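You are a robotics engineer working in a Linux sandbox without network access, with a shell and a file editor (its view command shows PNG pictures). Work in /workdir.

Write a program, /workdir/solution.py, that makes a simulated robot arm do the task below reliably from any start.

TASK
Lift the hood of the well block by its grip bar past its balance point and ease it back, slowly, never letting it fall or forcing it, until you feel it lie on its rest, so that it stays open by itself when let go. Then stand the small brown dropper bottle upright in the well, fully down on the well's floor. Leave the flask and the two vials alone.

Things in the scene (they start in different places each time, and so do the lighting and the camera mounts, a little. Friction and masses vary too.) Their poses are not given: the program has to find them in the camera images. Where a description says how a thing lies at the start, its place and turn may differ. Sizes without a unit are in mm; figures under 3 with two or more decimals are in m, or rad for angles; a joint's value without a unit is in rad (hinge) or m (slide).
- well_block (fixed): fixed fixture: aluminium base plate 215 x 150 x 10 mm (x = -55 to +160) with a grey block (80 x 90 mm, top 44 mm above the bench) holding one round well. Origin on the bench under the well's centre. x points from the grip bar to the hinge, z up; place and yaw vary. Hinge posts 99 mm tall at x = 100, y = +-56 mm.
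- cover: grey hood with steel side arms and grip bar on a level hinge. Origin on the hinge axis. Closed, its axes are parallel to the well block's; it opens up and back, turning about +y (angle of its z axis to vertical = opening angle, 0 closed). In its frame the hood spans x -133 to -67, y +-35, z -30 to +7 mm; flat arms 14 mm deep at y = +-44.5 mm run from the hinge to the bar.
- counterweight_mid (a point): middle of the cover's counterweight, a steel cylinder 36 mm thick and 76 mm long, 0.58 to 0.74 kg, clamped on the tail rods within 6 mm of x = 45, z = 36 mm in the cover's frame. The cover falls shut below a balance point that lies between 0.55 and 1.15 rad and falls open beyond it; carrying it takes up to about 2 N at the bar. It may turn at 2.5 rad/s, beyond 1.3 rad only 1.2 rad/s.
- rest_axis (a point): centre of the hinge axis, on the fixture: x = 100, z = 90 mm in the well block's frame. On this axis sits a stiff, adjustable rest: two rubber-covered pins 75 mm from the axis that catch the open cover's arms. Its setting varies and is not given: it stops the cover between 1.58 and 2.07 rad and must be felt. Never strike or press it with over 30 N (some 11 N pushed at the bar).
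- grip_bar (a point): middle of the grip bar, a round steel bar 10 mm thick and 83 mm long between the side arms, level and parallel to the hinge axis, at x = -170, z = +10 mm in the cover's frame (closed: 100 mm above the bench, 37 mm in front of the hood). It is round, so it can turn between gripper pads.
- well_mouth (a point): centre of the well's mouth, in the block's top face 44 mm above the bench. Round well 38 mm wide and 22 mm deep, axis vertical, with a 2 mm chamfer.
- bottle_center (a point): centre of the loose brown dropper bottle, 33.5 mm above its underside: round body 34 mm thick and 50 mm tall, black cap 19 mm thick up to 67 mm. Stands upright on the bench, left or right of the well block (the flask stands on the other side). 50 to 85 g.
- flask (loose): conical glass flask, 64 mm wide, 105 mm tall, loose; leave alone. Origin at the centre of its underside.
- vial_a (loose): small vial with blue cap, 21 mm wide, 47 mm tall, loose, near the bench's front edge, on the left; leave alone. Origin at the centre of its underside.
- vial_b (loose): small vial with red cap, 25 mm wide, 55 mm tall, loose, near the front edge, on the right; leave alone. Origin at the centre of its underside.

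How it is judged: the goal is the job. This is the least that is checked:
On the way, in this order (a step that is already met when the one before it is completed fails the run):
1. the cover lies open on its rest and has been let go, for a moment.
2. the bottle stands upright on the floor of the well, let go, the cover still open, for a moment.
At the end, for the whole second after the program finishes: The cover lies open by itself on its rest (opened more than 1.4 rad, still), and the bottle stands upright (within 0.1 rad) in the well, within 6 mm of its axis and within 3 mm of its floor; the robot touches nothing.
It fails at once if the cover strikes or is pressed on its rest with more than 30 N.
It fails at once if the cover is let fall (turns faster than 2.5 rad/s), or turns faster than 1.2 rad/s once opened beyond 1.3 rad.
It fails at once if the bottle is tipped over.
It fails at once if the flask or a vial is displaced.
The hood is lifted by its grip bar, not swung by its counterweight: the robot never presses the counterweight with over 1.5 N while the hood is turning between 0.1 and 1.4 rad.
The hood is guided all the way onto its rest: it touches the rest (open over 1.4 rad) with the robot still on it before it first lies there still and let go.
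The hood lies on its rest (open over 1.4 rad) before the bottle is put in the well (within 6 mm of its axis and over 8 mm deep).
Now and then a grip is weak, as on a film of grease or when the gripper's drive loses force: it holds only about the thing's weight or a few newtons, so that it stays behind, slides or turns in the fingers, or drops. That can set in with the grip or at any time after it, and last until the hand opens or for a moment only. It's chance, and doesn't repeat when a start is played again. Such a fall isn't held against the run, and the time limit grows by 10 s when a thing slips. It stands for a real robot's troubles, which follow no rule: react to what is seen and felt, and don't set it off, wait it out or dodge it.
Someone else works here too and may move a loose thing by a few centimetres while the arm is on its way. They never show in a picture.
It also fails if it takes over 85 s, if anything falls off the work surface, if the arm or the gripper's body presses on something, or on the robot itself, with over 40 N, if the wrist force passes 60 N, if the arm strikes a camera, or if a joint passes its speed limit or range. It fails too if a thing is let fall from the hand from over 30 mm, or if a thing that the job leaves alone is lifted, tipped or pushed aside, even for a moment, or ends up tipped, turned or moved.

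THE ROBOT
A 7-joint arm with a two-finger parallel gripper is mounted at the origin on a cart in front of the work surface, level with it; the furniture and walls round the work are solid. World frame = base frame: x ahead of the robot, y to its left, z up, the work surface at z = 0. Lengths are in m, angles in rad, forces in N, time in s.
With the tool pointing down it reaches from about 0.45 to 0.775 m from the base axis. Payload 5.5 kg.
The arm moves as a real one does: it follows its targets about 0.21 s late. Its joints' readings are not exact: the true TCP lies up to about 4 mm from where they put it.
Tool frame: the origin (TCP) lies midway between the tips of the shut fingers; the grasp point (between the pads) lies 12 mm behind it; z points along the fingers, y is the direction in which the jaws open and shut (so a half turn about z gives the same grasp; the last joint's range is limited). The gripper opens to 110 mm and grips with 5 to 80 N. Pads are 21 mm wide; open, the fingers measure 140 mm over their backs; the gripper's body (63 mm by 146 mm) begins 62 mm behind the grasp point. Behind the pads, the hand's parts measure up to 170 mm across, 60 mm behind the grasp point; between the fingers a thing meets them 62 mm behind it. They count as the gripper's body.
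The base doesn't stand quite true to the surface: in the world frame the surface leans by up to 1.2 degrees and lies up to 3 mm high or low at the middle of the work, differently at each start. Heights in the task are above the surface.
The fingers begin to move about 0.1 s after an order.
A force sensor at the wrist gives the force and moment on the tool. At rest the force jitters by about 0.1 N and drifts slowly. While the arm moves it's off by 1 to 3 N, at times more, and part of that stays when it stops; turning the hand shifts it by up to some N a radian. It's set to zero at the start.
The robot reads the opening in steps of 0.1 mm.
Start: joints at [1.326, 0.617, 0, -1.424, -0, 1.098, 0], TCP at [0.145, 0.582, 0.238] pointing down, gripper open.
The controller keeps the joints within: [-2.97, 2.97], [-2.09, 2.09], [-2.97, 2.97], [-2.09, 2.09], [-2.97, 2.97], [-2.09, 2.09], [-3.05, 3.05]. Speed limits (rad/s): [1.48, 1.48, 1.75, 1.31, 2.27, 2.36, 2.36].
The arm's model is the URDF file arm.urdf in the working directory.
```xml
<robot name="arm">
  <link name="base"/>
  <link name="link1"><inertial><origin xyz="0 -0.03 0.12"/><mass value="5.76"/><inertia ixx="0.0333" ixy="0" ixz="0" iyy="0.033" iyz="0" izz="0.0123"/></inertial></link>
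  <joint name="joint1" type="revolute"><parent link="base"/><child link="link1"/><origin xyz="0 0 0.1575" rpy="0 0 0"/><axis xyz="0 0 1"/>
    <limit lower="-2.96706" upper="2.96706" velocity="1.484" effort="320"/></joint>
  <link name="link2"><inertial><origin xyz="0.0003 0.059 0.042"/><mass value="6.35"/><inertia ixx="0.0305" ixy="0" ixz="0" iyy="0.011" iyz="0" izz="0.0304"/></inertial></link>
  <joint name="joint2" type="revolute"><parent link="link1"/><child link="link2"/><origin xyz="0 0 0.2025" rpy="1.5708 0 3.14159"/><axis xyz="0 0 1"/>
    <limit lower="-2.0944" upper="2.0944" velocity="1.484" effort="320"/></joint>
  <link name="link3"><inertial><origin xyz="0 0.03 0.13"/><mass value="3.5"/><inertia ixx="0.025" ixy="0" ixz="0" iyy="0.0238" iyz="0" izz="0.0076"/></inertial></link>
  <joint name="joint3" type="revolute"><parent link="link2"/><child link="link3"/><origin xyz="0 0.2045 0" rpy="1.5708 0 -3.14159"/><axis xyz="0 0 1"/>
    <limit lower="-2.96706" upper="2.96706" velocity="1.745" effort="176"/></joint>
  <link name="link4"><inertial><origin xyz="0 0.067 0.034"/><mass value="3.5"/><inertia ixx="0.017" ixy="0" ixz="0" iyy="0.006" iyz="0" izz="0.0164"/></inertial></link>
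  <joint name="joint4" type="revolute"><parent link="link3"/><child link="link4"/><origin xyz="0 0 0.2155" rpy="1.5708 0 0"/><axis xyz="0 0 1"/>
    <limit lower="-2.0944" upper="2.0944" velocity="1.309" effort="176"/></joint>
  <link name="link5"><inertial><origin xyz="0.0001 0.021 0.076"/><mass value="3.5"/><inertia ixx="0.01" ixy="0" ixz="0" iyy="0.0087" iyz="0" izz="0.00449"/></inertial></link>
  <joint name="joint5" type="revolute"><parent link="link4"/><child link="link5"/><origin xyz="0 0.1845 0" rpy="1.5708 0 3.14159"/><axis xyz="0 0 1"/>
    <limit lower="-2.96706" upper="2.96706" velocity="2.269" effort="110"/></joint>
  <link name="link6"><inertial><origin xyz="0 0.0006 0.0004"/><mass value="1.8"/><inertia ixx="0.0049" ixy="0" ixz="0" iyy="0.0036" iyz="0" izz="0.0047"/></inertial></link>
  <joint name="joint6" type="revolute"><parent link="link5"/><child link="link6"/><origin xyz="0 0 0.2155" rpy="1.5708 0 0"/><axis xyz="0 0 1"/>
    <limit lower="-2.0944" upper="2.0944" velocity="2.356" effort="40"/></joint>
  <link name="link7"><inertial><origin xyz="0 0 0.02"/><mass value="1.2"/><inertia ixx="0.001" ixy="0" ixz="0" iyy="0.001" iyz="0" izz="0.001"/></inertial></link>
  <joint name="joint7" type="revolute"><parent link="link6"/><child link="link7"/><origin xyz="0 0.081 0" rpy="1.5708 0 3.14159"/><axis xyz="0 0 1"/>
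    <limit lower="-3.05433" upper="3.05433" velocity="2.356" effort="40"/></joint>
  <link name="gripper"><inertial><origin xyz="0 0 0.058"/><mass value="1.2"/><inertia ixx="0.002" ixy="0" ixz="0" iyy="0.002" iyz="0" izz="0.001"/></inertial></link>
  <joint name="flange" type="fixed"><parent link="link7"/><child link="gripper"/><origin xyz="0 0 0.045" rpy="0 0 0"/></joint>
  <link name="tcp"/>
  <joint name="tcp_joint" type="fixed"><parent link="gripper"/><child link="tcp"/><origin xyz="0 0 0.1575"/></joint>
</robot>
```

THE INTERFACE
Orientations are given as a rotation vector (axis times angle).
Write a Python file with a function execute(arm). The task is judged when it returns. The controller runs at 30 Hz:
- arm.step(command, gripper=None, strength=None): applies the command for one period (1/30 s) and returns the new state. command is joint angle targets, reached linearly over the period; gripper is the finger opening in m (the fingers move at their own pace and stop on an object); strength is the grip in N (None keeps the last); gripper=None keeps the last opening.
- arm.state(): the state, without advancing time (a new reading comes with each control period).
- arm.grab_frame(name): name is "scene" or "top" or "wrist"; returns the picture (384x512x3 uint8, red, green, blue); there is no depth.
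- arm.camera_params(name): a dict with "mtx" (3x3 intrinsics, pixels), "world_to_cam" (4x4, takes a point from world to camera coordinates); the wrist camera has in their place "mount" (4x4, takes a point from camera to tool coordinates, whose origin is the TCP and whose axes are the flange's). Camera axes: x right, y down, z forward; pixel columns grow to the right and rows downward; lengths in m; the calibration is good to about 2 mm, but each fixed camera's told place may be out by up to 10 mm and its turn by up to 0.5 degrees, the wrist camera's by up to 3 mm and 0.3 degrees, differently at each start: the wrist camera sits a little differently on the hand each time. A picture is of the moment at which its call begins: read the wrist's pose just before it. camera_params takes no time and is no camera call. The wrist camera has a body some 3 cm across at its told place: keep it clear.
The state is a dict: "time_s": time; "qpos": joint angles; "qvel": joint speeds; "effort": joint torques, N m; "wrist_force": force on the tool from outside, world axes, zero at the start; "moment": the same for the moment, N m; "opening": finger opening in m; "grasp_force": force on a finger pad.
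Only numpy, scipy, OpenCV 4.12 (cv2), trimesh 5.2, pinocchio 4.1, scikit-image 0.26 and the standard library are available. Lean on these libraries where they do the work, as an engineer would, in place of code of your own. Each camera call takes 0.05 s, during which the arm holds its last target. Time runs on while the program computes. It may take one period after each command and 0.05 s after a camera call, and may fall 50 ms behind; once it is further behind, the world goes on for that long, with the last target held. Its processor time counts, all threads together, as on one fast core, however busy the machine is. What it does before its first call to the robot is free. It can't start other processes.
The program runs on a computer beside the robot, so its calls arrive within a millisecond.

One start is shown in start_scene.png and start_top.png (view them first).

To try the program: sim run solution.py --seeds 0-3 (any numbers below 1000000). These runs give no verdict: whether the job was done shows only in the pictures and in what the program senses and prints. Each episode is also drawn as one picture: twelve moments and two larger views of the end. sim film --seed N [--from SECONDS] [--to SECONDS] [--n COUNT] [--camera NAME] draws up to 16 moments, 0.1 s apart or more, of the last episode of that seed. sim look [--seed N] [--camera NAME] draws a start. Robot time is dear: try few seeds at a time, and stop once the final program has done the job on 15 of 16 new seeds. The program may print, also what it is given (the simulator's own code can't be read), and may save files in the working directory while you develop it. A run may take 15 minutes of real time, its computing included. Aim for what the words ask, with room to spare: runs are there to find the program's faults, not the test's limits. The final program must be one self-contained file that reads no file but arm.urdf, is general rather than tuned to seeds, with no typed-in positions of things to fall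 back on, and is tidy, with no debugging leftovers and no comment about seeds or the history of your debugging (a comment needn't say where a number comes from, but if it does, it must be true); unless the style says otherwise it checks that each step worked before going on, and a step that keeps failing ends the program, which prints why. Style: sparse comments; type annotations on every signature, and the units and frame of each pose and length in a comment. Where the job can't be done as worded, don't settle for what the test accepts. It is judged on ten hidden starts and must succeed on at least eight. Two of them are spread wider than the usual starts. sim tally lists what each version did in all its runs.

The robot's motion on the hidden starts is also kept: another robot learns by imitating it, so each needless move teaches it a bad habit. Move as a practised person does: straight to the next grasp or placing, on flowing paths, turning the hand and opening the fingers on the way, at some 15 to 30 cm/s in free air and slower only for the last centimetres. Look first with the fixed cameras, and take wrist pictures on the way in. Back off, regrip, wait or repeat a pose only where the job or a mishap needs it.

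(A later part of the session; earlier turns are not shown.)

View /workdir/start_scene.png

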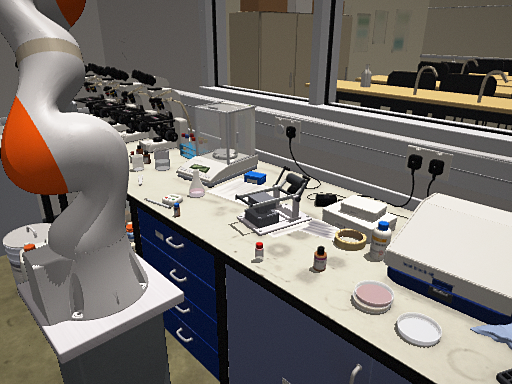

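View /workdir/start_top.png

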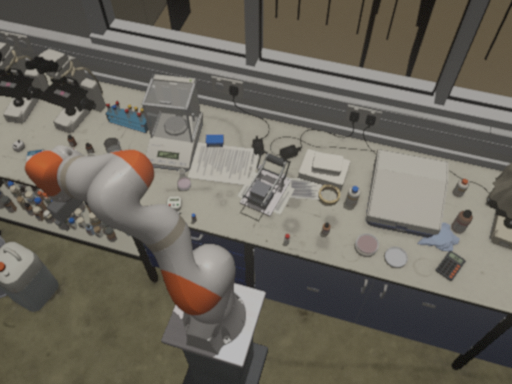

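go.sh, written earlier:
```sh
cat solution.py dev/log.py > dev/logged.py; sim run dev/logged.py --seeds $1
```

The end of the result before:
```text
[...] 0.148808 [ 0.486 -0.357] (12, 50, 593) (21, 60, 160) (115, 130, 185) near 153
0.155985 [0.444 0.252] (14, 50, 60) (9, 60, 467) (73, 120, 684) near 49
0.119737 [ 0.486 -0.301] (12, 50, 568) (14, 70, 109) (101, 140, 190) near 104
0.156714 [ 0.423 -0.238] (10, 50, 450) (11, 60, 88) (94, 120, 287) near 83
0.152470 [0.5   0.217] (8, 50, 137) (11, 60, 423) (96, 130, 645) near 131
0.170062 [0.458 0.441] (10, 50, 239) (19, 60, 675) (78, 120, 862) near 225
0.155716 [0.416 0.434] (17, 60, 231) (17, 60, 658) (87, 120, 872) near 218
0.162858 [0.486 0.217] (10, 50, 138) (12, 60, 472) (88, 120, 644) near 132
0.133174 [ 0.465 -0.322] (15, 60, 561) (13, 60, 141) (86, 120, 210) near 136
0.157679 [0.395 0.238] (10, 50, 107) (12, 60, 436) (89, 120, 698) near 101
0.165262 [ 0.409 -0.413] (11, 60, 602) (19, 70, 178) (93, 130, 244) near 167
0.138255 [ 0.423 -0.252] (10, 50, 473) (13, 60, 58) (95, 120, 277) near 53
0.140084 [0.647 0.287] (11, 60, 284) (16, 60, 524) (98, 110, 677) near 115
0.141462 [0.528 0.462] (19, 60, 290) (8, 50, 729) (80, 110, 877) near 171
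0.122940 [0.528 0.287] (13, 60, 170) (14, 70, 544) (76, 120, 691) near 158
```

```bash
cd /workdir; sh dev/go.sh 25,101,112,114,120,122 | grep -v -e drawn -e "DBG rest" -e "DBG finds" -e "DBG held" -e "DBG lag"; sim tally | tail -4
```

```bash
cd /workdir; sed -n '/^# Motion/,$p' solution.py | grep -v DBG | head -330
```

```bash
cd /workdir; sed -n '/^# Motion/,$p' solution.py | grep -v DBG | tail -n +331
```

```text
seed 25: ran (21.16 s, 0.19 s of it while the program computed)
  peaks (forces smoothed over 0.04 s; joint_speed as a share of its limit): {'wrist_N': 11.8, 'joint_speed': 0.42}
  printed:
    DBG yaw 1 3.13 0.5 0.145 4.0 1.9 0.7
    DBG yaw -1 -2.37 0.38 0.148 0.0 3.6 0.6
    DBG survey [0.528 0.329 0.   ] 416 1
    DBG block 3.175 [527.1, -107.5, 0.5] [-0.003  0.002 -0.078] 0.75
    DBG block 3.625 [526.6, -108.2, 0.6] [-0.008  0.006 -0.086] 0.74
    DBG block 4.0083 [526.2, -108.6, 0.1] [-0.011  0.006 -0.084] 0.65
    DBG felt 10.625 1.667 [1.65  1.645] 0.0007
    DBG yaw 1 3.13 0.5 0.143 4.0 1.9 0.7
    DBG route 0.856 0.017 0.0
    DBG stays 0.54
    DBG bottle 12.675 [546.5, 345.9, -4.5] 0.96
    DBG bottle 12.925 [546.5, 345.6, -4.2] 0.96
    DBG bottle 13.1417 [546.5, 345.3, -3.6] 0.97
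    DBG route 0.661 0.022 0.0
    DBG block 16.9583 [525.5, -108.7, 0.7] [-0.012  0.007 -0.078] 0.83
    DBG down 19.0417 -0.0009 4 [-2.1 -1.6  0. ]
    DBG final [ 0.1 -0.6 20.7] 0.81 0.91
    done: the cover lies on its rest and the bottle stands in the well
    log 0.151460
seed 101: ran (20.36 s, 0.66 s of it while the program computed)
  peaks (forces smoothed over 0.04 s; joint_speed as a share of its limit): {'wrist_N': 11.07, 'joint_speed': 0.59}
  printed:
    DBG yaw 1 2.81 0.14 0.071 0.0 0.0 0.0
    DBG yaw -1 -2.57 0.14 0.061 0.0 0.0 0.0
    DBG survey [0.633 0.238 0.   ] 429 1
    DBG block 3.375 [530.2, -10.0, -1.4] [-0.008 -0.021  0.044] 0.69
    DBG block 3.6917 [530.6, -10.9, -2.2] [-0.011 -0.026  0.046] 0.7
    DBG block 4.1083 [530.5, -11.6, -3.0] [-0.016 -0.029  0.048] 0.65
    DBG felt 10.6917 1.768 [1.765 1.765] 0.0011
    DBG yaw 1 2.92 0.14 0.077 0.0 0.0 0.0
    DBG route 0.663 0.018 0.0
    DBG stays 0.51
    DBG bottle 12.075 [644.5, 241.5, -3.8] 1.0
    DBG bottle 12.325 [644.4, 241.5, -4.1] 0.9
    DBG bottle 12.5417 [644.4, 241.3, -3.8] 0.88
    DBG route 0.495 0.014 0.0
    DBG route 0.486 0.022 0.0
    DBG block 15.6583 [529.8, -11.6, -1.9] [-0.015 -0.029  0.055] 0.84
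    DBG down 18.2417 -0.0022 4 [-1.8 -2.4 -0. ]
    DBG final [ 0.3  0.5 19.8] 0.73 0.72
    done: the cover lies on its rest and the bottle stands in the well
    log 0.160253
seed 112: ran (20.32 s, 0.62 s of it while the program computed)
  peaks (forces smoothed over 0.04 s; joint_speed as a share of its limit): {'wrist_N': 12.43, 'joint_speed': 0.39}
  printed:
    DBG yaw 1 1.3 0.29 0.043 0.0 3.7 3.7
    DBG yaw -1 -1.92 0.22 0.042 0.0 3.8 3.8
    DBG survey [ 0.486 -0.301  0.   ] 427 1
    DBG block 3.0667 [520.0, 44.5, -1.9] [ 0.006 -0.008 -0.287] 0.52
    DBG block 3.3167 [520.7, 44.6, -6.4] [-0.005 -0.014 -0.302] 0.62
    DBG block 3.7667 [519.9, 45.9, -5.2] [-0.01  -0.019 -0.294] 0.74
    DBG felt 10.2167 1.745 [1.74 1.74] 0.0011
    DBG yaw 1 1.3 0.29 0.04 0.0 3.7 3.7
    DBG route 0.744 0.018 0.0
    DBG stays 0.51
    DBG bottle 11.8667 [484.4, -309.4, -1.5] 0.86
    DBG bottle 12.1167 [483.8, -310.2, -2.5] 0.87
    DBG bottle 12.3333 [483.4, -310.2, -2.5] 0.86
    DBG route 0.563 0.022 0.0
    DBG block 15.85 [519.4, 45.5, -3.7] [-0.013 -0.019 -0.286] 0.78
    DBG down 18.2 -0.0013 4 [-2.5 -2.9  0. ]
    DBG final [-0.   1.  20.4] 0.78 0.81
    done: the cover lies on its rest and the bottle stands in the well
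    log 0.119737
seed 114: ran (21.0 s, 0.4 s of it while the program computed)
  peaks (forces smoothed over 0.04 s; joint_speed as a share of its limit): {'wrist_N': 11.89, 'joint_speed': 0.54}
  printed:
    DBG yaw 1 2.3 0.19 0.065 5.0 0.0 0.0
    DBG yaw -1 -2.6 0.29 0.042 0.0 0.4 0.0
    DBG survey [ 0.423 -0.238  0.   ] 386 1
    DBG block 2.9167 [524.9, 51.5, -2.8] [-0.006 -0.014  0.12 ] 0.73
    DBG block 3.2333 [525.0, 51.0, -2.5] [-0.01  -0.016  0.116] 0.73
    DBG block 3.6167 [524.9, 50.2, -2.9] [-0.015 -0.017  0.117] 0.67
    DBG felt 11.2667 1.969 [1.96 1.96] 0.0011
    DBG yaw 1 2.2 0.21 0.064 5.0 0.0 0.0
    DBG route 0.802 0.018 0.0
    DBG stays 0.64
    DBG bottle 13.0833 [433.2, -241.6, -1.2] 0.96
    DBG bottle 13.3333 [433.0, -241.7, -1.1] 0.91
    DBG bottle 13.55 [432.8, -242.2, -1.2] 0.85
    DBG route 0.51 0.022 0.0
    DBG block 16.7 [524.5, 49.7, -3.7] [-0.018 -0.015  0.123] 0.75
    DBG down 18.8833 -0.0008 4 [-1.7 -2.2  0. ]
    DBG final [ 0.2  0.3 20.7] 0.79 0.83
    done: the cover lies on its rest and the bottle stands in the well
    log 0.156714
seed 120: ran (21.97 s)
  peaks (forces smoothed over 0.04 s; joint_speed as a share of its limit): {'wrist_N': 12.99, 'joint_speed': 0.46}
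  printed:
    DBG yaw 1 1.78 0.13 0.108 0.0 0.9 0.7
    DBG yaw -1 -2.28 0.52 0.099 1.0 1.7 0.7
    DBG survey [ 0.409 -0.413  0.   ] 527 1
    DBG block 2.7833 [551.3, -0.5, -1.1] [0.01  0.004 0.11 ] 0.47
    DBG block 3.1333 [551.3, 2.4, -3.9] [0.005 0.004 0.095] 0.62
    DBG block 3.5833 [550.8, 2.3, -4.5] [-0.004  0.003  0.085] 0.68
    DBG felt 10.2333 1.68 [1.66  1.655] 0.0009
    DBG yaw 1 1.81 0.16 0.11 1.0 0.8 0.7
    DBG route 0.874 0.016 0.0
    DBG stays 0.45
    DBG bottle 12.35 [415.7, -406.0, -2.2] 0.87
    DBG bottle 12.6 [415.8, -406.8, -2.5] 0.82
    DBG bottle 12.8167 [415.6, -406.6, -1.6] 0.76
    DBG route 0.636 0.022 0.0
    DBG block 16.5 [550.0, 1.7, -2.9] [-0.008  0.004  0.09 ] 0.83
    DBG down 19.85 -0.0046 4 [-1.1 -0.3  0. ]
    DBG final [ 0.4  0.1 19.9] 0.84 0.72
    done: the cover lies on its rest and the bottle stands in the well
    log 0.165262
seed 122: ran (19.67 s, 0.07 s of it while the program computed)
  peaks (forces smoothed over 0.04 s; joint_speed as a share of its limit): {'wrist_N': 15.43, 'joint_speed': 0.63}; upsets: ['bottle was moved 25 mm at 3.7 s']
  printed:
    DBG yaw 1 2.03 0.27 0.044 5.0 1.4 0.9
    DBG yaw -1 -1.67 0.48 0.038 0.0 3.0 0.9
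    DBG survey [ 0.423 -0.252  0.   ] 396 1
    DBG block 2.9833 [538.5, -84.6, -0.4] [-0.004 -0.007 -0.174] 0.68
    DBG block 3.3333 [538.5, -84.7, -1.1] [-0.011 -0.01  -0.183] 0.72
    DBG block 3.7167 [537.9, -84.3, -1.0] [-0.015 -0.01  -0.181] 0.7
    DBG felt 10.4333 1.855 [1.87 1.86] 0.0013
    DBG yaw 1 2.05 0.25 0.043 4.0 1.5 0.9
    DBG route 0.703 0.018 0.0
    DBG stays 0.53
    DBG bottle 11.8833 [434.2, -277.9, -0.0] 0.91
    DBG yaw 1 2.12 0.05 0.061 1.0 0.3 0.0
    DBG bottle 12.1667 [434.2, -278.4, -1.0] 0.88
    DBG bottle 12.4167 [434.4, -278.2, -0.9] 0.85
    DBG route 0.427 0.022 0.0
    DBG block 15.2333 [537.5, -83.5, -0.5] [-0.009 -0.01  -0.173] 0.76
    DBG down 17.55 -0.0011 4 [-3.5  0.3 -0. ]
    DBG final [-0.2  1.1 21.9] 0.71 0.73
    done: the cover lies on its rest and the bottle stands in the well
    log 0.138255
6 run
version 20, dev/f_24.py: 1 runs, on seeds 24; peak wrist force 17 N, highest fall 6 mm, largest shift of a thing to be left alone 0 mm
version 21, dev/f_23.py: 1 runs, on seeds 23; peak wrist force 29 N, highest fall 0 mm, largest shift of a thing to be left alone 0 mm
version 22, dev/logged.py: 6 runs, on seeds 25,101,112,114,120,122; peak wrist force 15 N, highest fall 0 mm, largest shift of a thing to be left alone 0 mm
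The program as it stands hasn't run.
```

```text
# Motion

def hand_at(joints: Array) -> Array:
    """World pose of the hand frame at joint angles (rad)."""
    pin.framesForwardKinematics(MODEL, DATA, joints)
    return DATA.oMf[TCP].homogeneous @ pose(-FINGERTIP * Z)


def solve(aim: Array, joints: Array) -> tuple[Array, float]:
    """Joint angles (rad) for an aim near given ones, and what they miss it by (m, rad).

    The elbow stays up, and swings aside only when the last joint has run out of range.
    """
    target = hand_pose(aim) @ pose(FINGERTIP * Z)
    for _ in range(4):
        jacobian = pin.computeFrameJacobian(MODEL, DATA, joints, TCP, pin.LOCAL_WORLD_ALIGNED)
        pin.framesForwardKinematics(MODEL, DATA, joints)
        now = DATA.oMf[TCP]
        error = np.r_[target[:3, 3] - now.translation, pin.log3(target[:3, :3] @ now.rotation.T)]
        for fixed in (2, 6):
            step, free = np.zeros(7), jacobian * (np.arange(7) != fixed)
            step[fixed] = (0 if fixed == 2 else np.sign(joints[6]) * LAST_JOINT) - joints[fixed]
            step += free.T @ np.linalg.solve(free @ free.T + 1e-5 * np.eye(6), error - jacobian @ step)
            if abs(joints[6] + step[6]) <= LAST_JOINT:
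                break
        joints = np.clip(joints + step, MODEL.lowerPositionLimit + 0.025, MODEL.upperPositionLimit - 0.025)
    return joints, float(np.linalg.norm(error))


class Robot:
    def __init__(self, arm: Any) -> None:
        self.arm = arm
        self.state = arm.state()
        self.joints = np.array(self.state["qpos"])
        self.aim = np.r_[self.hand[:3, 3], 0, 0, self.joints[0] - self.joints[6]]
        self.mount = pose(FINGERTIP * Z) @ arm.camera_params("wrist")["mount"]  # camera pose, hand frame
        self.camera_shifts = {"top": np.zeros(3), "scene": np.zeros(3)}  # m, world
        self.orders = {"gripper": self.opening, "strength": BAR_GRIP}
        self.owed = 0.0  # s of motion lost to camera calls
        self.faltered = False
        self.picture_lag = 0.0  # s by which a smeared wrist picture trails the arm

    @property
    def hand(self) -> Array:
        return hand_at(np.array(self.state["qpos"]))

    @property
    def force(self) -> Array:
        return np.array(self.state["wrist_force"])

    @property
    def velocity(self) -> Array:
        """Of the TCP, m/s, world."""
        jacobian = pin.computeFrameJacobian(MODEL, DATA, np.array(self.state["qpos"]), TCP, pin.LOCAL_WORLD_ALIGNED)
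        return jacobian[:3] @ self.state["qvel"]

    @property
    def opening(self) -> float:
        return self.state["opening"]

    @property
    def firm(self) -> bool:
        return self.state["grasp_force"] > 0.8 * self.orders["strength"]

    def grip_came_back(self) -> bool:
        """True once each time the grip is firm again after giving way."""
        came_back = self.faltered and self.firm
        self.faltered &= not came_back
        return came_back

    def fingers(self, opening: float, strength: float | None = None) -> None:
        """Order an opening (m) and perhaps a new grip (N), sent with the next step."""
        self.orders = {"gripper": opening, "strength": strength or self.orders["strength"]}

    def step(self, aim: Array) -> None:
        """Head for an aim during one period."""
        change = solve(aim, self.joints)[0] - self.joints
        self.joints = self.joints + change / max(1.0, np.abs(change / (0.85 * PERIOD * MODEL.velocityLimit)).max())
        self.aim = np.array(aim)
        self.state = self.arm.step(self.joints, **self.orders)
        self.faltered |= not self.firm

    def tick(self) -> float:
        """Time (s) by which a motion should advance this period, making up for camera calls."""
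        extra = min(self.owed, 0.5 * PERIOD)
        self.owed -= extra
        return PERIOD + extra

    def hold(self, seconds: float) -> None:
        self.owed = 0.0
        for _ in range(round(seconds / PERIOD)):
            self.step(self.aim)

    def settle(self, within: float) -> None:
        """Let the arm catch up with its aim to within a distance (m)."""
        for _ in range(15):
            if np.linalg.norm(self.hand[:3, 3] - self.aim[:3]) < within:
                return
            self.hold(PERIOD)

    def grip(self, strength: float) -> None:
        """Shut the fingers with a force (N) and wait until they bear on something."""
        self.fingers(0.0, strength)
        for _ in range(18):
            self.hold(PERIOD)
            if self.grip_came_back():
                return

    def halt(self) -> None:
        """Stop where the arm is, not where it was told to be."""
        self.step(np.r_[self.hand[:3, 3], self.aim[3:]])

    def wrist_view(self) -> View:
        hand = hand_at(np.array(self.state["qpos"]) - self.picture_lag * np.array(self.state["qvel"]))
        matrix = self.arm.camera_params("wrist")["mtx"]
        self.owed = CAMERA_TIME
        return View(self.arm.grab_frame("wrist"), matrix, hand @ self.mount, placed(finger_model(self.opening), hand))

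    def fixed_views(self) -> list[View]:
        views = []
        for name, shift in self.camera_shifts.items():
            told = self.arm.camera_params(name)
            camera = pose(shift) @ np.linalg.inv(told["world_to_cam"])
            views.append(View(self.arm.grab_frame(name), told["mtx"], camera, []))
        return views

    def calibrate_mount(self) -> None:
        """Correct the wrist camera's mount by where it sees the finger pads."""
        view = self.wrist_view()
        view.camera, view.screens = self.mount, []
        trials = grid(*[span(0.005, 0.001)] * 3, [0], [0], [0])
        seen, found = fit_edges(view, finger_model(self.opening), np.eye(4), [0.003] * 6, 0.001, trials)
        if found > 0.45:
            self.mount = np.linalg.inv(seen) @ self.mount


def route(start: Array, vias: Sequence[Array], goal: Array, straight: float = 0.0, count: int = 120) -> Array:
    """Aims on a spline from one aim to another, drawn by world via points (m).

    The hand's turn is over before the last straight stretch (m).
    """
    points = np.vstack([start[:3], *vias, goal[:3]])
    degree = min(3, len(points) - 1)
    knots = np.r_[[0] * degree, np.linspace(0, 1, len(points) - degree + 1), [1] * degree]
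    path = BSpline(knots, points, degree)(np.linspace(0, 1, count))
    lengths = arc_lengths(path)
    share = ramp(lengths, 0, max(lengths[-1] - straight, lengths[-1] / 2, 1e-6))
    return np.c_[path, start[3:] + np.outer(share ** 2 * (3 - 2 * share), goal[3:] - start[3:])]


def arc_lengths(path: Array) -> Array:
    return np.r_[0, np.cumsum(np.linalg.norm(np.diff(path[:, :3], axis=0), axis=1))]


class Glide:
    """Follows a route, whose goal may be corrected on the way; iterating yields the length (m) left."""

    def __init__(self, robot: Robot, aims: Array, speed: float = 0.27, end_speed: float = 0.025) -> None:
        self.robot, self.aims, self.end_speed = robot, aims, end_speed
        self.lengths = arc_lengths(aims)
        turning = np.linalg.norm(np.diff(aims[:, 3:], axis=0), axis=1) / (np.diff(self.lengths) + 1e-9)
        self.speeds = np.minimum(speed, 1.3 / (maximum_filter(turning, 15) + 1e-9))  # m/s along the route
        self.goal = aims[-1].copy()
        robot.owed = 0.0

    def __iter__(self) -> Iterator[float]:
        done, speed, offset, drift = 0.0, 0.0, np.zeros(6), np.zeros(6)
        limits = np.array([0.12, 0.12, 0.12, 0.4, 0.4, 1.2])  # m/s and rad/s
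        while True:
            left, pending = self.lengths[-1] - done, self.goal - self.aims[-1] - offset
            due = np.abs(pending / limits).max()  # s still needed for the correction
            if left <= 0 and due < 0.003:
                return
            period = self.robot.tick()
            allowed = min(np.interp(done, self.lengths[1:], self.speeds), self.end_speed + 2.8 * left)
            if due > 0.04:
                allowed = min(allowed, max(left - 0.05, 0) / (due + 0.15))
            speed = np.clip(allowed, speed - 1.2 * period, speed + 0.7 * period)
            done = min(self.lengths[-1], done + speed * period)
            drift += 0.5 * (np.clip(6 * pending, -limits, limits) - drift)
            offset += drift * PERIOD
            self.robot.step(np.array([np.interp(done, self.lengths, column) for column in self.aims.T]) + offset)
            yield self.lengths[-1] - done

    def run(self) -> None:
        for _ in self:
            pass


class Give:
    """Turns a force (N) into a displacement (m) along it, so that the stiff arm yields."""

    def __init__(self, slack: float, limit: float) -> None:
        self.slack, self.limit, self.total = slack, limit, 0.0

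    def __call__(self, force: float) -> float:
        excess = force - np.clip(force, -self.slack, self.slack)
        self.total = np.clip(self.total + 0.00055 * excess * PERIOD, -self.limit, self.limit)
        return self.total + 0.00006 * excess


def due_now(marks: list[float], value: float) -> bool:
    """Whether a falling value has passed any of its marks; those are struck off."""
    count = len(marks)
    marks[:] = [mark for mark in marks if mark <= value]
    return len(marks) < count


# The job

class Swing:
    """Leads the gripped bar along its arc, yielding to forces across the arc."""

    def __init__(self, job: Job, tilts: tuple[float, float]) -> None:
        self.job, self.robot, self.tilts = job, job.robot, tilts  # tilts in rad, at the arc's two ends
        self.hinge, self.axis = apply(job.block, HINGE), job.block[:3, 1]  # m, world; direction
        self.zero = job.robot.force
        self.outward, self.sideways = Give(0.8, 0.025), Give(1.5, 0.004)
        self.angle = 0.0  # rad, as ordered

    @property
    def radial(self) -> Array:
        return unit(self.robot.hand[:3, 3] - self.hinge)

    @property
    def strain(self) -> float:
        """Force (N) on the hand away from the hinge."""
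        return float((self.robot.force - self.zero) @ self.radial)

    @property
    def resistance(self) -> float:
        """Force (N) on the hand against opening."""
        return float((self.zero - self.robot.force) @ np.cross(self.axis, self.radial))

    @property
    def lost(self) -> bool:
        return self.robot.opening < 0.005

    @property
    def askew(self) -> bool:
        return bool(self.outward.total > 0.006)

    def advance(self, rate: float, eased: float = 0.0) -> None:
        """Go on for one period at a rate (rad/s), holding back along the arc by eased (m)."""
        self.angle += rate * self.robot.tick()
        aim = self.job.bar_aim(self.angle - eased / BAR_RADIUS, np.interp(self.angle, (0.2, 1.5), self.tilts))
        aim[:3] += self.outward(self.strain) * unit(aim[:3] - self.hinge)
        aim[:3] += self.sideways((self.robot.force - self.zero) @ self.axis) * self.axis
        self.robot.step(aim)

    def shut(self) -> None:
        """Ease the cover back down until it is felt to lie shut."""
        rate = 0.0
        while self.angle > 0 and not self.lost and not (self.angle < 0.2 and self.resistance < -2):
            rate = min(rate + 1.2 * PERIOD, np.clip(3 * (self.angle - 0.12), 0.06, 0.4))
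            self.advance(-rate)
        self.robot.halt()


class Job:
    def __init__(self, robot: Robot) -> None:
        """Take stock with the fixed cameras, which are aligned with each other by the fixture."""
        self.robot = robot
        robot.calibrate_mount()
        views = robot.fixed_views()
        self.block, sightings = find_block(views)  # world pose
        for name, view, place in zip(robot.camera_shifts, views, sightings):
            robot.camera_shifts[name] = self.block[:3, 3] - place
            view.camera = pose(robot.camera_shifts[name]) @ view.camera
        self.block_checked = False
        self.angle = 0.0  # rad, the cover's opening
        self.held = np.eye(4)  # the bottle's pose in the hand frame
        self.blocked_yaws: list[float] = []  # rad
        self.bottle = upright_on(find_bottle(views, self.block), Z)  # world pose of its underside, when last free
        self.capped = find_capped(views, self.block, self.bottle[:3, 3])  # m, world
        self.clutter, self.surety = find_clutter(views, self.bottle[:3, 3])  # m, world; 0 to 1
        # The hand turns one way throughout: +1 has the wrist camera left of the bar, -1 right of it.
        self.side = min((1, -1), key=self.side_cost)

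    @property
    def up(self) -> Array:
        return self.block[:3, 2]

    @property
    def facing(self) -> float:
        """The block's yaw (rad)."""
        return azimuth(self.block[:3, 0])

    @property
    def lying(self) -> bool:
        return bool(self.bottle[:3, 2] @ self.up < 0.6)

    @property
    def pivot(self) -> float:
        """The held bottle's tilt (rad) about the line between the pads."""
        return float(np.arctan2(self.held[0, 2], -self.held[2, 2]))

    @property
    def by_body(self) -> bool:
        """Whether the fingers stand at the width of the bottle's body."""
        return abs(self.robot.opening - BOTTLE_WIDTH) < 0.003

    @property
    def dropped(self) -> bool:
        return self.robot.opening < CAP_WIDTH - 0.004

    def refine_block(self, view: View) -> bool:
        solids = base_model() + cover_model(self.angle, traced=self.angle == 0)
        if self.block_checked:
            spread, trials = [0.003] * 3 + [0.004, 0.004, 0.01], grid(*[span(0.004, 0.001)] * 2, *[[0]] * 4)
        else:
            spread = [0.015, 0.015, 0.004, 0.008, 0.008, 0.06]
            trials = grid(span(0.027, 0.003), span(0.027, 0.003), [0], [0], [0], span(0.09, 0.03))
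        block, found = fit_edges(view, solids, self.block, spread, 0.004 if self.block_checked else 0.006, trials)
        if found > 0.45:
            if self.angle == 0:
                self.shift_survey((block[:3, 3] - self.block[:3, 3]) * (1, 1, 0))
            self.block, self.block_checked = block, True
        return found > 0.45

    def learn_picture_lag(self, sightings: Array) -> None:
        """Find the lag from how the fixed block seemed to shift; rows are its place (m) and the hand's velocity."""
        changes = sightings - sightings.mean(0)
        places, velocities = changes[:, :3], changes[:, 3:]
        lag = float(np.clip((places * velocities).sum() / ((velocities ** 2).sum() + 0.001), 0, 0.03))
        if lag > 0.003:
            self.robot.picture_lag = lag
            self.block[:3, 3] -= lag * sightings[-1, 3:]

    def shift_survey(self, shift: Array) -> None:
```

```text
        """Move all that the fixed cameras told by a world shift (m)."""
        for places in (self.bottle[:3, 3], self.capped, self.clutter, *self.robot.camera_shifts.values()):
            places += shift

    def back_off(self, distance: float) -> None:
        """Draw the hand back along its fingers by a distance (m)."""
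        robot = self.robot
        goal = np.r_[robot.aim[:3] - distance * robot.hand[:3, 2], robot.aim[3:]]
        Glide(robot, route(robot.aim, [], goal), 0.2, 0.05).run()

    # The cover

    def open_cover(self) -> None:
        robot = self.robot
        tilts = self.bar_tilt([0.0], -1), self.bar_tilt([1.6, 1.85, 2.1], 1)
        for _ in range(TRIES):
            if not self.reach_bar(tilts[0]):
                self.back_off(0.04)
                continue
            on_rest = self.swing_cover(tilts)
            robot.fingers(BAR_GAP)
            robot.hold(0.07 if on_rest else 0.25)
            if on_rest:
                return
            if self.bar_angle() > BALANCE_RANGE[0]:
                self.angle = self.settled_angle()
                if self.angle > 0:
                    print("the cover fell open by itself")
                    return
        raise Failure("the cover could not be guided onto its rest")

    def settled_angle(self) -> float:
        """Rough opening (rad) of the free cover once the fixed cameras show it shut or on its rest."""
        angles = (0.0, 0.5, 0.8, 1.1, 1.6, 1.7, 1.8, 1.9, 2.0)
        shifts = grid(span(0.02, 0.004), span(0.02, 0.004), [0])
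        for _ in range(TRIES):
            self.robot.hold(0.4)
            views = self.robot.fixed_views()
            scores = [sum(likeness(view, base_model() + cover_model(angle), self.block, shifts, 2).max() for view in views)
                      for angle in angles]
            angle = angles[int(np.argmax(scores))]
            if not 0 < angle < REST_RANGE[0]:
                return angle
        raise Failure("the cover hangs half open")

    def bar_aim(self, angle: float, tilt: float) -> Array:
        """Aim that holds the bar at an opening angle, the fingers tilted away from the robot (rad)."""
        place = apply(self.block @ pose(HINGE, Y * angle), BAR)
        fingers_back = self.block[:3, :3] @ np.array([-np.sin(tilt), 0, np.cos(tilt)])
        # The turning bar rolls toward the fingertips on the pad that carries it, so it is taken deep.
        rolled = 0.004 * min(angle, 1.1) - 0.003
        return np.r_[place + rolled * fingers_back, lean_of(fingers_back), self.facing + self.side * np.pi / 2]

    def bar_tilt(self, angles: Sequence[float], direction: int) -> float:
        """Least tilt (rad) in one direction that keeps the bar within reach at these opening angles."""
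        for tilt in direction * np.arange(0, 0.7, 0.04):
            if all(within_reach(self.bar_aim(angle, tilt)) for angle in angles):
                return float(tilt)
        raise Failure("the grip bar is out of reach")

    def bar_angle(self) -> float:
        """The cover's opening (rad) if its bar is at the grasp point."""
        x, _, z = apply(np.linalg.inv(self.block), self.robot.hand[:3, 3]) - HINGE
        return float(np.arctan2(z, -x) - np.arctan2(BAR[2], -BAR[0]))

    def reach_bar(self, tilt: float) -> bool:
        """Bring the open fingers round the shut cover's bar, the hand tilted by an angle (rad)."""
        robot, goal = self.robot, self.bar_aim(0, tilt)
        start, back = robot.aim, -hand_pose(goal)[:3, 2]
        height = float(np.clip((start[:3] - goal[:3]) @ back, 0.03, 0.13))
        vias = [goal[:3] + height * back, goal[:3] + height / 2 * back]
        if np.linalg.norm(start[:2] - goal[:2]) > 0.25:
            radius = (np.linalg.norm(start[:2]) + np.linalg.norm(goal[:2])) / 2
            vias.insert(0, np.r_[radius * unit(start[:2] + goal[:2]), start[2]])
        robot.fingers(BAR_GAP)
        glide, marks, zero = Glide(robot, route(start, vias, goal, 0.06)), [0.125, 0.06, 0.012], robot.force
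        sightings = []
        for left in glide:
            if left > 0.03:
                zero += 0.3 * (robot.force - zero)
            if due_now(marks, left):
                if self.refine_block(robot.wrist_view()):
                    sightings.append(np.r_[self.block[:3, 3], robot.velocity])
                if not marks and len(sightings) == 3 and not robot.picture_lag:
                    self.learn_picture_lag(np.array(sightings))
                glide.goal = self.bar_aim(0, tilt)
            if (len(marks) < 2 and not self.block_checked) or np.linalg.norm(robot.force - zero) > 8:
                print("the grip bar is not where it was expected")
                robot.halt()
                return False
        robot.settle(0.001)
        return True

    def swing_cover(self, tilts: tuple[float, float]) -> bool:
        """Grip the bar and lead it along its arc until the rest is felt; tilts (rad) at the arc's ends."""
        robot = self.robot
        swing = Swing(self, tilts)
        robot.grip(BAR_GRIP)
        rate = usual = press = 0.0
        marks, sightings, felt = [-1.3, -1.42], [], 0
        creep_from = REST_RANGE[0] - 0.05
        while swing.angle < REST_RANGE[1] + 0.1:
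            if swing.lost:
                print("the grip bar slipped out of the fingers")
                robot.halt()
                return False
            if swing.askew and swing.angle < BALANCE_RANGE[1]:
                print("the grip bar has slid to the fingertips")
                swing.shut()
                return False
            resistance = swing.resistance
            if swing.angle < creep_from:
                usual += 0.15 * np.clip(resistance - usual, -2, 2)
                rate = min(rate + 1.2 * PERIOD, np.interp(swing.angle, (1.1, 1.4), (0.6, 0.42)),
                           np.interp(abs(swing.strain), (8, 20), (0.6, 0.05)), CREEP + 3.5 * (creep_from - swing.angle))
                if swing.angle > 1.5 and resistance - usual > 3.5:
                    swing.angle = creep_from = self.bar_angle() - 0.005
                elif swing.angle > 0.15 and resistance > 12:
                    robot.halt()
                    raise Failure("something blocks the cover before its rest")
            else:
                press = resistance - usual
                usual += 0.05 * np.clip(press, -0.5, 0.5) * (press < 1)
                rate = CREEP * np.clip(1 - press / 3, -1, 1)
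                pried_open = robot.opening > 0.013 and resistance > 0
                felt = felt + 1 if press > 2 or pried_open else 0
                if felt >= 8:
                    self.angle = self.bar_angle()
                    return True
            swing.advance(rate, eased=0.00015 * max(press - 0.8, 0))
            if due_now(marks, -swing.angle):
                # Sight only tells where to slow down, and only if two pictures agree.
                sightings.append(sight_rest(robot.wrist_view(), self.block, self.bar_angle()))
                if not marks and None not in sightings and np.ptp(sightings) < 0.05:
                    margin = np.interp(min(sightings), REST_RANGE, (0.035, 0.07))
                    creep_from = max(creep_from, min(*sightings, REST_RANGE[1]) - margin)
        raise Failure("no rest was felt within its range")

    def check_cover_open(self) -> None:
        _, found = fit_edges(self.robot.wrist_view(), cover_model(self.angle), self.block, [0.003] * 3 + [0.02] * 3, 0.005)
        if found < 0.3 and self.settled_angle() == 0:
            raise Failure("the cover did not stay open")

    # The bottle

    def stand_bottle(self) -> None:
        self.bottle = upright_on(ground(self.block, self.bottle[None, :3, 3])[0], self.up)
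        for attempt in range(2 * TRIES):
            if self.pick_bottle(leaving_bar=attempt == 0):
                if self.lying:
                    self.right_bottle()
                elif self.carry_bottle() and self.seat_bottle():
                    return
            if self.recover_bottle():
                return
        raise Failure("the bottle could not be stood in the well")

    def obstacles(self) -> Array:
        """World points (m) on the capped things and on the fixture once open."""
        angle = self.angle or REST_RANGE[0]
        fixture = wire_points(base_model() + cover_model(angle) + rest_model(angle))
        return np.vstack([apply(self.block, fixture), self.capped])

    def best_route(self, routes: list[tuple[list[Array], Array, float]], solids: list[Solid]) -> Array:
        """The first of some routes (vias, goal, straight end) that keeps hand-frame solids clear, or the best."""
        obstacles, costs = self.obstacles(), []
        for vias, goal, straight in routes:
            aims, joints, misses = route(self.robot.aim, vias, goal, straight, 24), self.robot.joints, []
            for aim in aims:
                before, (joints, miss) = joints, solve(aim, joints)
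                misses.append(miss * (miss > 0.001) + 0.1 * max(np.abs(joints - before).max() - 0.5, 0))
            room = clearance(solids, np.array([hand_pose(aim) for aim in aims]), obstacles)
            short = np.maximum(0.016 - room, 0) + misses
            costs.append(arc_lengths(aims)[-1] + 10 * short.sum())
            if not short[3:-3].any():
                break
        return route(self.robot.aim, *routes[int(np.argmin(costs))])

    def well_yaw(self, side: int) -> float:
        """Yaw (rad) with the wrist camera toward the robot and the hand's flat side nearly facing the hood."""
        square = self.facing + side * np.pi
        short = side * (square - azimuth(self.block[:3, 3])) - LAST_JOINT + 0.02
        return square - side * float(np.clip(short, 0, 0.4 + 1.5 * max(self.angle - REST_RANGE[0], 0)))

    def holding_aim(self, place: Array, yaw: float) -> Array:
        """Aim at a yaw (rad) that has the held bottle upright with its underside at a world place (m)."""
        turn = (hand_pose(np.r_[0, 0, 0, lean_of(self.up), yaw]) @ pose(turn=Y * self.pivot))[:3, :3]
        return np.r_[place - turn @ (self.held[:3, 3] * (1, 0, 1)), lean_of(-turn[:, 2]), yaw]

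    def well_aim(self, height: float) -> Array:
        """Aim that has the held bottle's underside on the well's axis at a height (m, block frame)."""
        return self.holding_aim(apply(self.block, height * Z), self.well_yaw(self.side))

    def grasp_aim(self, yaw: float) -> Array:
        """Aim at a yaw (rad) that has the pads on the bottle's body, slanting in over the cap if it lies."""
        if self.lying:
            place = apply(self.bottle, 0.032 * Z) + 0.004 * self.up
            slants = [np.r_[place, lean_of(self.up + slope * self.bottle[:3, 2]), yaw] for slope in (0.7, 0.55, 0.4)]
            return next(filter(within_reach, slants), slants[-1])
        return np.r_[apply(self.bottle, BOTTLE_GRASP * Z), lean_of(self.bottle[:3, 2]), yaw]

    def grasp_costs(self, side: int, from_yaw: float) -> tuple[Array, Array]:
        """Yaws (rad) for gripping the bottle, with costs for nearing its neighbours and for turning."""
        turns = LAST_JOINT - 0.02 + np.arange(0.24, -2.7, -0.12)
        yaws = azimuth(self.bottle[:3, 3]) + side * turns
        frames = np.array([hand_pose(self.grasp_aim(yaw)) for yaw in yaws])
        room = clearance(hand_model(BOTTLE_GAP, self.robot.mount), frames, self.obstacles())
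        towards = (self.clutter - self.bottle[:3, 3])[:, :2]
        nearness = self.surety * ramp(np.linalg.norm(towards, axis=1), 0.085, 0.04)
        crowding = (frames[:, :2, 1] @ unit(towards).T) ** 2 @ nearness
        cameras = (frames @ self.robot.mount)[:, None, :2, 3]
        under_camera = ramp(np.linalg.norm(cameras - self.clutter[:, :2], axis=2), 0.045, 0.02) @ self.surety
        turning = np.abs(yaws - from_yaw) + np.abs(yaws - self.well_yaw(side))
        costs = (200 * np.maximum(0.03 - room, 0) + 0.2 * (crowding - crowding.min()) / max(1.0, np.ptp(crowding) / 5)
                 + np.minimum(0.015 * under_camera, 0.5) + 0.3 * turning - 0.1 * turns + 2 * np.maximum(turns - LAST_JOINT, 0))
        for yaw in self.blocked_yaws:
            costs += 5 * np.cos(yaws - yaw) ** 2
        return yaws, costs

    def side_cost(self, side: int) -> float:
        bar_yaw = self.facing + side * np.pi / 2
        swing = max(abs(self.well_yaw(side) - azimuth(self.block[:3, 3])) - LAST_JOINT, 0)
        return float(self.grasp_costs(side, bar_yaw)[1].min() + 0.25 * abs(bar_yaw - self.robot.aim[5]) + 2 * swing)

    def grasp_yaw(self) -> float:
        if self.lying:
            outward = azimuth(self.bottle[:3, 3])
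            return outward + (azimuth(self.bottle[:3, 2]) - outward + np.pi) % (2 * np.pi) - np.pi
        yaws, costs = self.grasp_costs(self.side, self.robot.aim[5])
        return float(yaws[costs.argmin()])

    def track_bottle(self, view: View) -> bool:
        """Update the free bottle's pose from a wrist picture; it may have been moved."""
        shifts = grid(span(0.09, 0.003), span(0.09, 0.003), [0]) @ self.block[:3, :3].T
        bottle, score = fit_bottle(view, [(self.bottle[:3, 3] + shifts, self.bottle[:3, 2])], 0.05 if self.lying else 0.002)
        if score > 0.4:
            self.bottle = bottle
        return score > 0.4

    def route_to_bottle(self, goal: Array) -> Array:
        start, back = self.robot.aim, -self.robot.hand[:3, 2]
        above = -hand_pose(goal)[:3, 2] * float(np.clip(start[2] - goal[2], 0.06, 0.13))
        arrive = [goal[:3] + above, goal[:3] + above / 2]
        if np.linalg.norm(start[:2] - goal[:2]) < 0.07 and not self.lying:
            return route(start, arrive, goal, 0.05)
        leave = [start[:3] + 0.025 * back, start[:3] + 0.05 * back]
        middle = np.r_[(start[:2] + 2 * goal[:2]) / 3, leave[1][2]]
        detours = [middle - front * self.block[:3, 0] + rise * Z for front, rise in ((0, 0), (0.06, 0.01), (0.12, 0.03))]
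        return self.best_route([([*leave, detour, *arrive], goal, 0.08) for detour in detours],
                               hand_model(BAR_GAP, self.robot.mount))

    def pick_bottle(self, leaving_bar: bool) -> bool:
        """Go to the bottle, following it with the wrist camera, and grip its body."""
        robot, start = self.robot, self.robot.aim[:3]
        glide = Glide(robot, self.route_to_bottle(self.grasp_aim(self.grasp_yaw())))
        marks, zero, planned_for = [0.17, 0.10, 0.05], robot.force, glide.goal[:2].copy()
        for left in glide:
            if leaving_bar and np.linalg.norm(robot.hand[:3, 3] - start) > 0.025:
                leaving_bar = False
                robot.fingers(BOTTLE_GAP)
                self.check_cover_open()
            if left > 0.05:
                zero += 0.3 * (robot.force - zero)
            if due_now(marks, left):
                seen, before = self.track_bottle(robot.wrist_view()), glide.goal[:2]
                glide.goal = self.grasp_aim(glide.goal[5])
                if (len(marks) < 2 and not seen) or (not marks and np.linalg.norm(glide.goal[:2] - before) > 0.007):
                    print("the bottle is not where it was")
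                    robot.halt()
                    return False
                if np.linalg.norm(glide.goal[:2] - planned_for) > 0.015:
                    glide.goal[5], planned_for = self.grasp_yaw(), glide.goal[:2]
            if np.linalg.norm(robot.force - zero) > 7:
                print("the hand met something on its way to the bottle")
                self.blocked_yaws.append(glide.goal[5])
                robot.halt()
                return False
        robot.settle(0.0015)
        robot.grip(BOTTLE_GRIP)
        self.held = np.linalg.inv(robot.hand) @ self.bottle
        self.held[1, 3] = 0
        if not self.by_body:
            print("the fingers did not close on the bottle's body")
            return False
        return True

    def check_hold(self, view: View) -> bool:
        """Update the bottle's pose in the hand from a wrist picture; False if it has slipped."""
        if not self.by_body:
            self.held = pose(CAP_HOLD * Z, X * np.pi)
            return False
        hand = view.camera @ np.linalg.inv(self.robot.mount)
        start = hand @ pose(self.held[:3, 3], Y * (np.pi - self.pivot))
        seen, found = fit_edges(view, bottle_model(), start, [0.002, 0.001, 0.0008, 0.002, 0.003, 0.001], 0.0015)
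        if found < 0.65:
            trials = grid(span(0.018, 0.0015), [0], np.arange(-0.024, 0.012, 0.0015), [0], span(0.3, 0.075), [0])
            moved, better = fit_edges(view, bottle_model(), start, [0.01, 0.001, 0.01, 0.002, 0.1, 0.001], 0.0015, trials)
            if better > found + 0.1:
                seen, found = moved, better
        if found < 0.55:
            return True
        self.held = np.linalg.inv(hand) @ seen
        return bool(np.linalg.norm(seen[:3, 3] - start[:3, 3]) < 0.005)

    def sight_well(self) -> None:
        view = self.robot.wrist_view()
        self.check_hold(view)
        view.screens += placed(bottle_model(), self.robot.hand @ self.held)
        self.refine_block(view)

    def route_to_well(self, goal: Array) -> Array:
        start = self.robot.aim
        x, y, _ = apply(np.linalg.inv(self.block), start[:3])
        routes = []
        for rise, ahead in itertools.product((0.028, 0.06), (0.6 * x, min(0.3 * x, 0), -0.04)):
            level = goal[2] + rise
            middle = np.r_[apply(self.block, (ahead, 0.6 * y, 0))[:2], level]
            vias = [np.r_[start[:2], (start[2] + level) / 2], np.r_[start[:2], level], middle,
                    *(goal[:3] + share * rise * self.up for share in (1, 0.8, 0.4))]
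            routes.append((vias, goal, 0.06))
        return self.best_route(routes, hand_model(BOTTLE_WIDTH, self.robot.mount) + placed(bottle_model(), self.held))

    def carry_bottle(self) -> bool:
        """Carry the gripped bottle to just above the well's mouth, watching that it stays put in the hand."""
        robot, start, hover = self.robot, self.robot.aim, WELL_MOUTH + 0.006
        glide = Glide(robot, self.route_to_well(self.well_aim(hover)), 0.24)
        marks, sighted, zero = [glide.lengths[-1] - 0.05, 0.11], False, robot.force
        for left in glide:
            zero += 0.1 * (robot.force - zero)
            if self.dropped:
                print("the bottle slipped out of the fingers")
                robot.halt()
                return False
            if due_now(marks, left) | robot.grip_came_back():
                steady = self.check_hold(robot.wrist_view())
                if not self.by_body and np.linalg.norm(robot.hand[:2, 3] - self.block[:2, 3]) < 0.01:
                    return True
                if not steady and (not self.by_body or np.linalg.norm(robot.aim[:2] - start[:2]) < 0.05):
                    print("the bottle slides in the fingers")
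                    self.put_back(start)
                    return False
                glide.goal = self.well_aim(hover)
            # Sideways motion smears the picture, so the well is sighted once the hand only sinks.
            if not sighted and (left == 0 or (left < 0.025 and np.linalg.norm(robot.velocity[:2]) < 0.02)):
                sighted = True
                self.sight_well()
                glide.goal = self.well_aim(hover)
            if np.linalg.norm(robot.force - zero) > 9:
                print("the bottle met something on its way")
                robot.halt()
                self.back_off(0.02)
                self.check_hold(robot.wrist_view())
                Glide(robot, route(robot.aim, [self.well_aim(hover + 0.03)[:3]], self.well_aim(hover)), 0.1).run()
                break
        return True

    def feel_down(self, floor: Array) -> tuple[float, Array]:
        """Lower the held bottle toward a world place (m) until it bears on something.

        Returns the underside's height (m) above that place and the sideways push (N, world) felt on the way.
        """
        robot, start, zero = self.robot, self.robot.aim, self.robot.force
        axes, gives = self.block[:3, :3].T, [Give(1.0, 0.005), Give(1.0, 0.005)]
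        sunk, felt, push = 0.0, 0, np.zeros(3)
        robot.fingers(0.0, BOTTLE_GRIP / 2)
        for _ in range(round(6 / PERIOD)):
            if robot.grip_came_back():
                self.check_hold(robot.wrist_view())
            height, ordered = ((apply(hand, self.held[:3, 3]) - floor) @ self.up
                               for hand in (robot.hand, hand_pose(robot.aim)))
            force = axes @ (robot.force - zero)
            if np.linalg.norm(force) < 1.5:
                zero += 0.05 * (robot.force - zero)
            felt = felt + 1 if force[2] > 2.5 else 0
            if felt >= (4 if height < 0.004 else 12) or height < (-0.005 if self.by_body else -0.012) or self.dropped:
                break
            if force[2] > 2.5 and np.linalg.norm(force[:2]) > np.linalg.norm(push):
                push = force[:2] @ axes[:2]
            sunk += np.clip(3.5 * ordered + 0.001, 0.004, 0.028) * np.clip(1 - force[2] / 5, -0.3, 1) * robot.tick()
            shift = [gives[0](force[0]), gives[1](force[1]), 0.00004 * max(force[2] - 2, 0) - sunk]
            robot.step(start + np.r_[shift @ axes, 0, 0, 0])
        return float(height), push

    def put_back(self, gripped_at: Array) -> None:
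        """Stand the slipping bottle where it was taken at an aim."""
        robot, place = self.robot, self.bottle[:3, 3].copy()
        place[2] = max(place[2], apply(hand_pose(gripped_at), self.held[:3, 3])[2])
        robot.halt()
        goal = self.holding_aim(place + 0.012 * self.up, gripped_at[5])
        level = max(robot.aim[2], goal[2]) + min(np.linalg.norm(robot.aim[:2] - goal[:2]), 0.05)
        Glide(robot, route(robot.aim, [np.r_[robot.aim[:2], level], np.r_[goal[:2], level]], goal, 0.03), 0.2).run()
        self.feel_down(place)

    def right_bottle(self) -> None:
        """Turn the lying bottle, now gripped, upright and stand it where it lay."""
        robot, start = self.robot, self.robot.aim
        place = ground(self.block, start[None, :3])[0]
        goals = [self.holding_aim(place + 0.008 * self.up, start[5] + turn) for turn in sorted(span(3, 0.3), key=abs)]
        routes = [([start[:3] + 0.13 * Z, goal[:3] + 0.12 * Z], goal, 0.04) for goal in goals]
        Glide(robot, self.best_route(routes, hand_model(BOTTLE_WIDTH, robot.mount)), 0.15).run()
        self.feel_down(place)
        self.bottle = upright_on(apply(robot.hand, self.held[:3, 3]), self.up)
        self.let_go()
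        goal = self.grasp_aim(self.grasp_yaw()) + np.r_[0.08 * Z, 0, 0, 0]
        Glide(robot, route(robot.aim, [np.r_[robot.aim[:2], goal[2] + 0.02]], goal), 0.15).run()

    def let_go(self) -> None:
        """Open the fingers and draw them back past the bottle's cap."""
        self.robot.fingers(BOTTLE_GAP)
        self.robot.hold(0.15)
        self.back_off(0.06)

    def seat_bottle(self) -> bool:
        """Lower the bottle to the well's floor, let go and see that it stands there."""
        robot = self.robot
        for _ in range(TRIES):
            height, push = self.feel_down(apply(self.block, WELL_FLOOR * Z))
            if not self.by_body:
                print("the bottle slipped over the well")
                return False
            if height < 0.006:
                self.let_go()
                return self.seen_in_well(robot.wrist_view())
            self.check_hold(robot.wrist_view())
            if apply(np.linalg.inv(self.block) @ robot.hand, self.held[:3, 3])[2] < WELL_FLOOR + 0.004:
                continue
            print("the bottle caught on the well's mouth")
            Glide(robot, route(robot.aim, [], self.well_aim(WELL_MOUTH + 0.005))).run()
            robot.settle(0.001)
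            self.sight_well()
            nudged = self.well_aim(WELL_MOUTH + 0.003) + np.r_[0.001 * unit(push), 0, 0, 0]
            Glide(robot, route(robot.aim, [], nudged)).run()
        raise Failure("the bottle will not go down into the well")

    def seen_in_well(self, view: View) -> bool:
        """Whether a wrist picture shows the bottle upright on the well's floor."""
        view = View(view.image, view.matrix, view.camera, view.screens + placed(base_model(), self.block))
        trials = grid(*[span(0.003, 0.001)] * 2, [0], [0], [0], [0])
        bottle, found = fit_edges(view, bottle_model(), self.block @ pose(WELL_FLOOR * Z),
                                  [0.002] * 3 + [0.02] * 3, 0.0015, trials)
        score = bottle_likeness(view, bottle[None, :3, 3], self.up)[0]
        return found > 0.55 and score > 0.4

    def recover_bottle(self) -> bool:
        """After a mishap, free the fingers and find the bottle anew; True if it stands in the well."""
        robot = self.robot
        robot.fingers(BOTTLE_GAP)
        robot.hold(0.3)
        rise = max(self.bottle[2, 3] + 0.1 - robot.aim[2], 0)
        for distance in (rise, 0.13):
            if distance > 0.005:
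                self.back_off(distance)
            robot.settle(0.002)
            view = robot.wrist_view()
            if self.seen_in_well(view):
                return True
            if self.locate_bottle(view):
                return False
        self.bottle = upright_on(find_bottle(robot.fixed_views(), self.block), self.up)
        return False

    def locate_bottle(self, view: View) -> bool:
        """Look below the hand for the bottle: standing, leaning in the well's mouth, or lying."""
        places = ground(self.block, self.robot.hand[:3, 3] + grid(span(0.2, 0.005), span(0.2, 0.005), [0]))
        places = places[view.shows(view.project(places))]
        mouth = apply(self.block, grid(span(0.008, 0.002), span(0.008, 0.002), [0.036, 0.04]))
        ways = [self.block[:3, :3] @ (np.cos(a), np.sin(a), 0) for a in np.arange(0, 2 * np.pi, np.pi / 12)]
        fits = [fit_bottle(view, [(places, self.up)])]
        if fits[0][1] < 0.75:
            fits += [fit_bottle(view, [(mouth, unit(self.up + lean * way)) for lean in (0.2, 0.4) for way in ways], 0.1),
                     fit_bottle(view, [(places + BOTTLE_WIDTH / 2 * self.up, way) for way in ways], 0.1)]
        bottle, score = max(fits, key=lambda fit: fit[1])
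        if score > 0.5:
            self.bottle = bottle
        return score > 0.5


def execute(arm: Any) -> None:
    try:
        job = Job(Robot(arm))
        job.open_cover()
        job.stand_bottle()
        print("done: the cover lies on its rest and the bottle stands in the well")
    except Failure as failure:
        print(f"stopped: {failure}")
```

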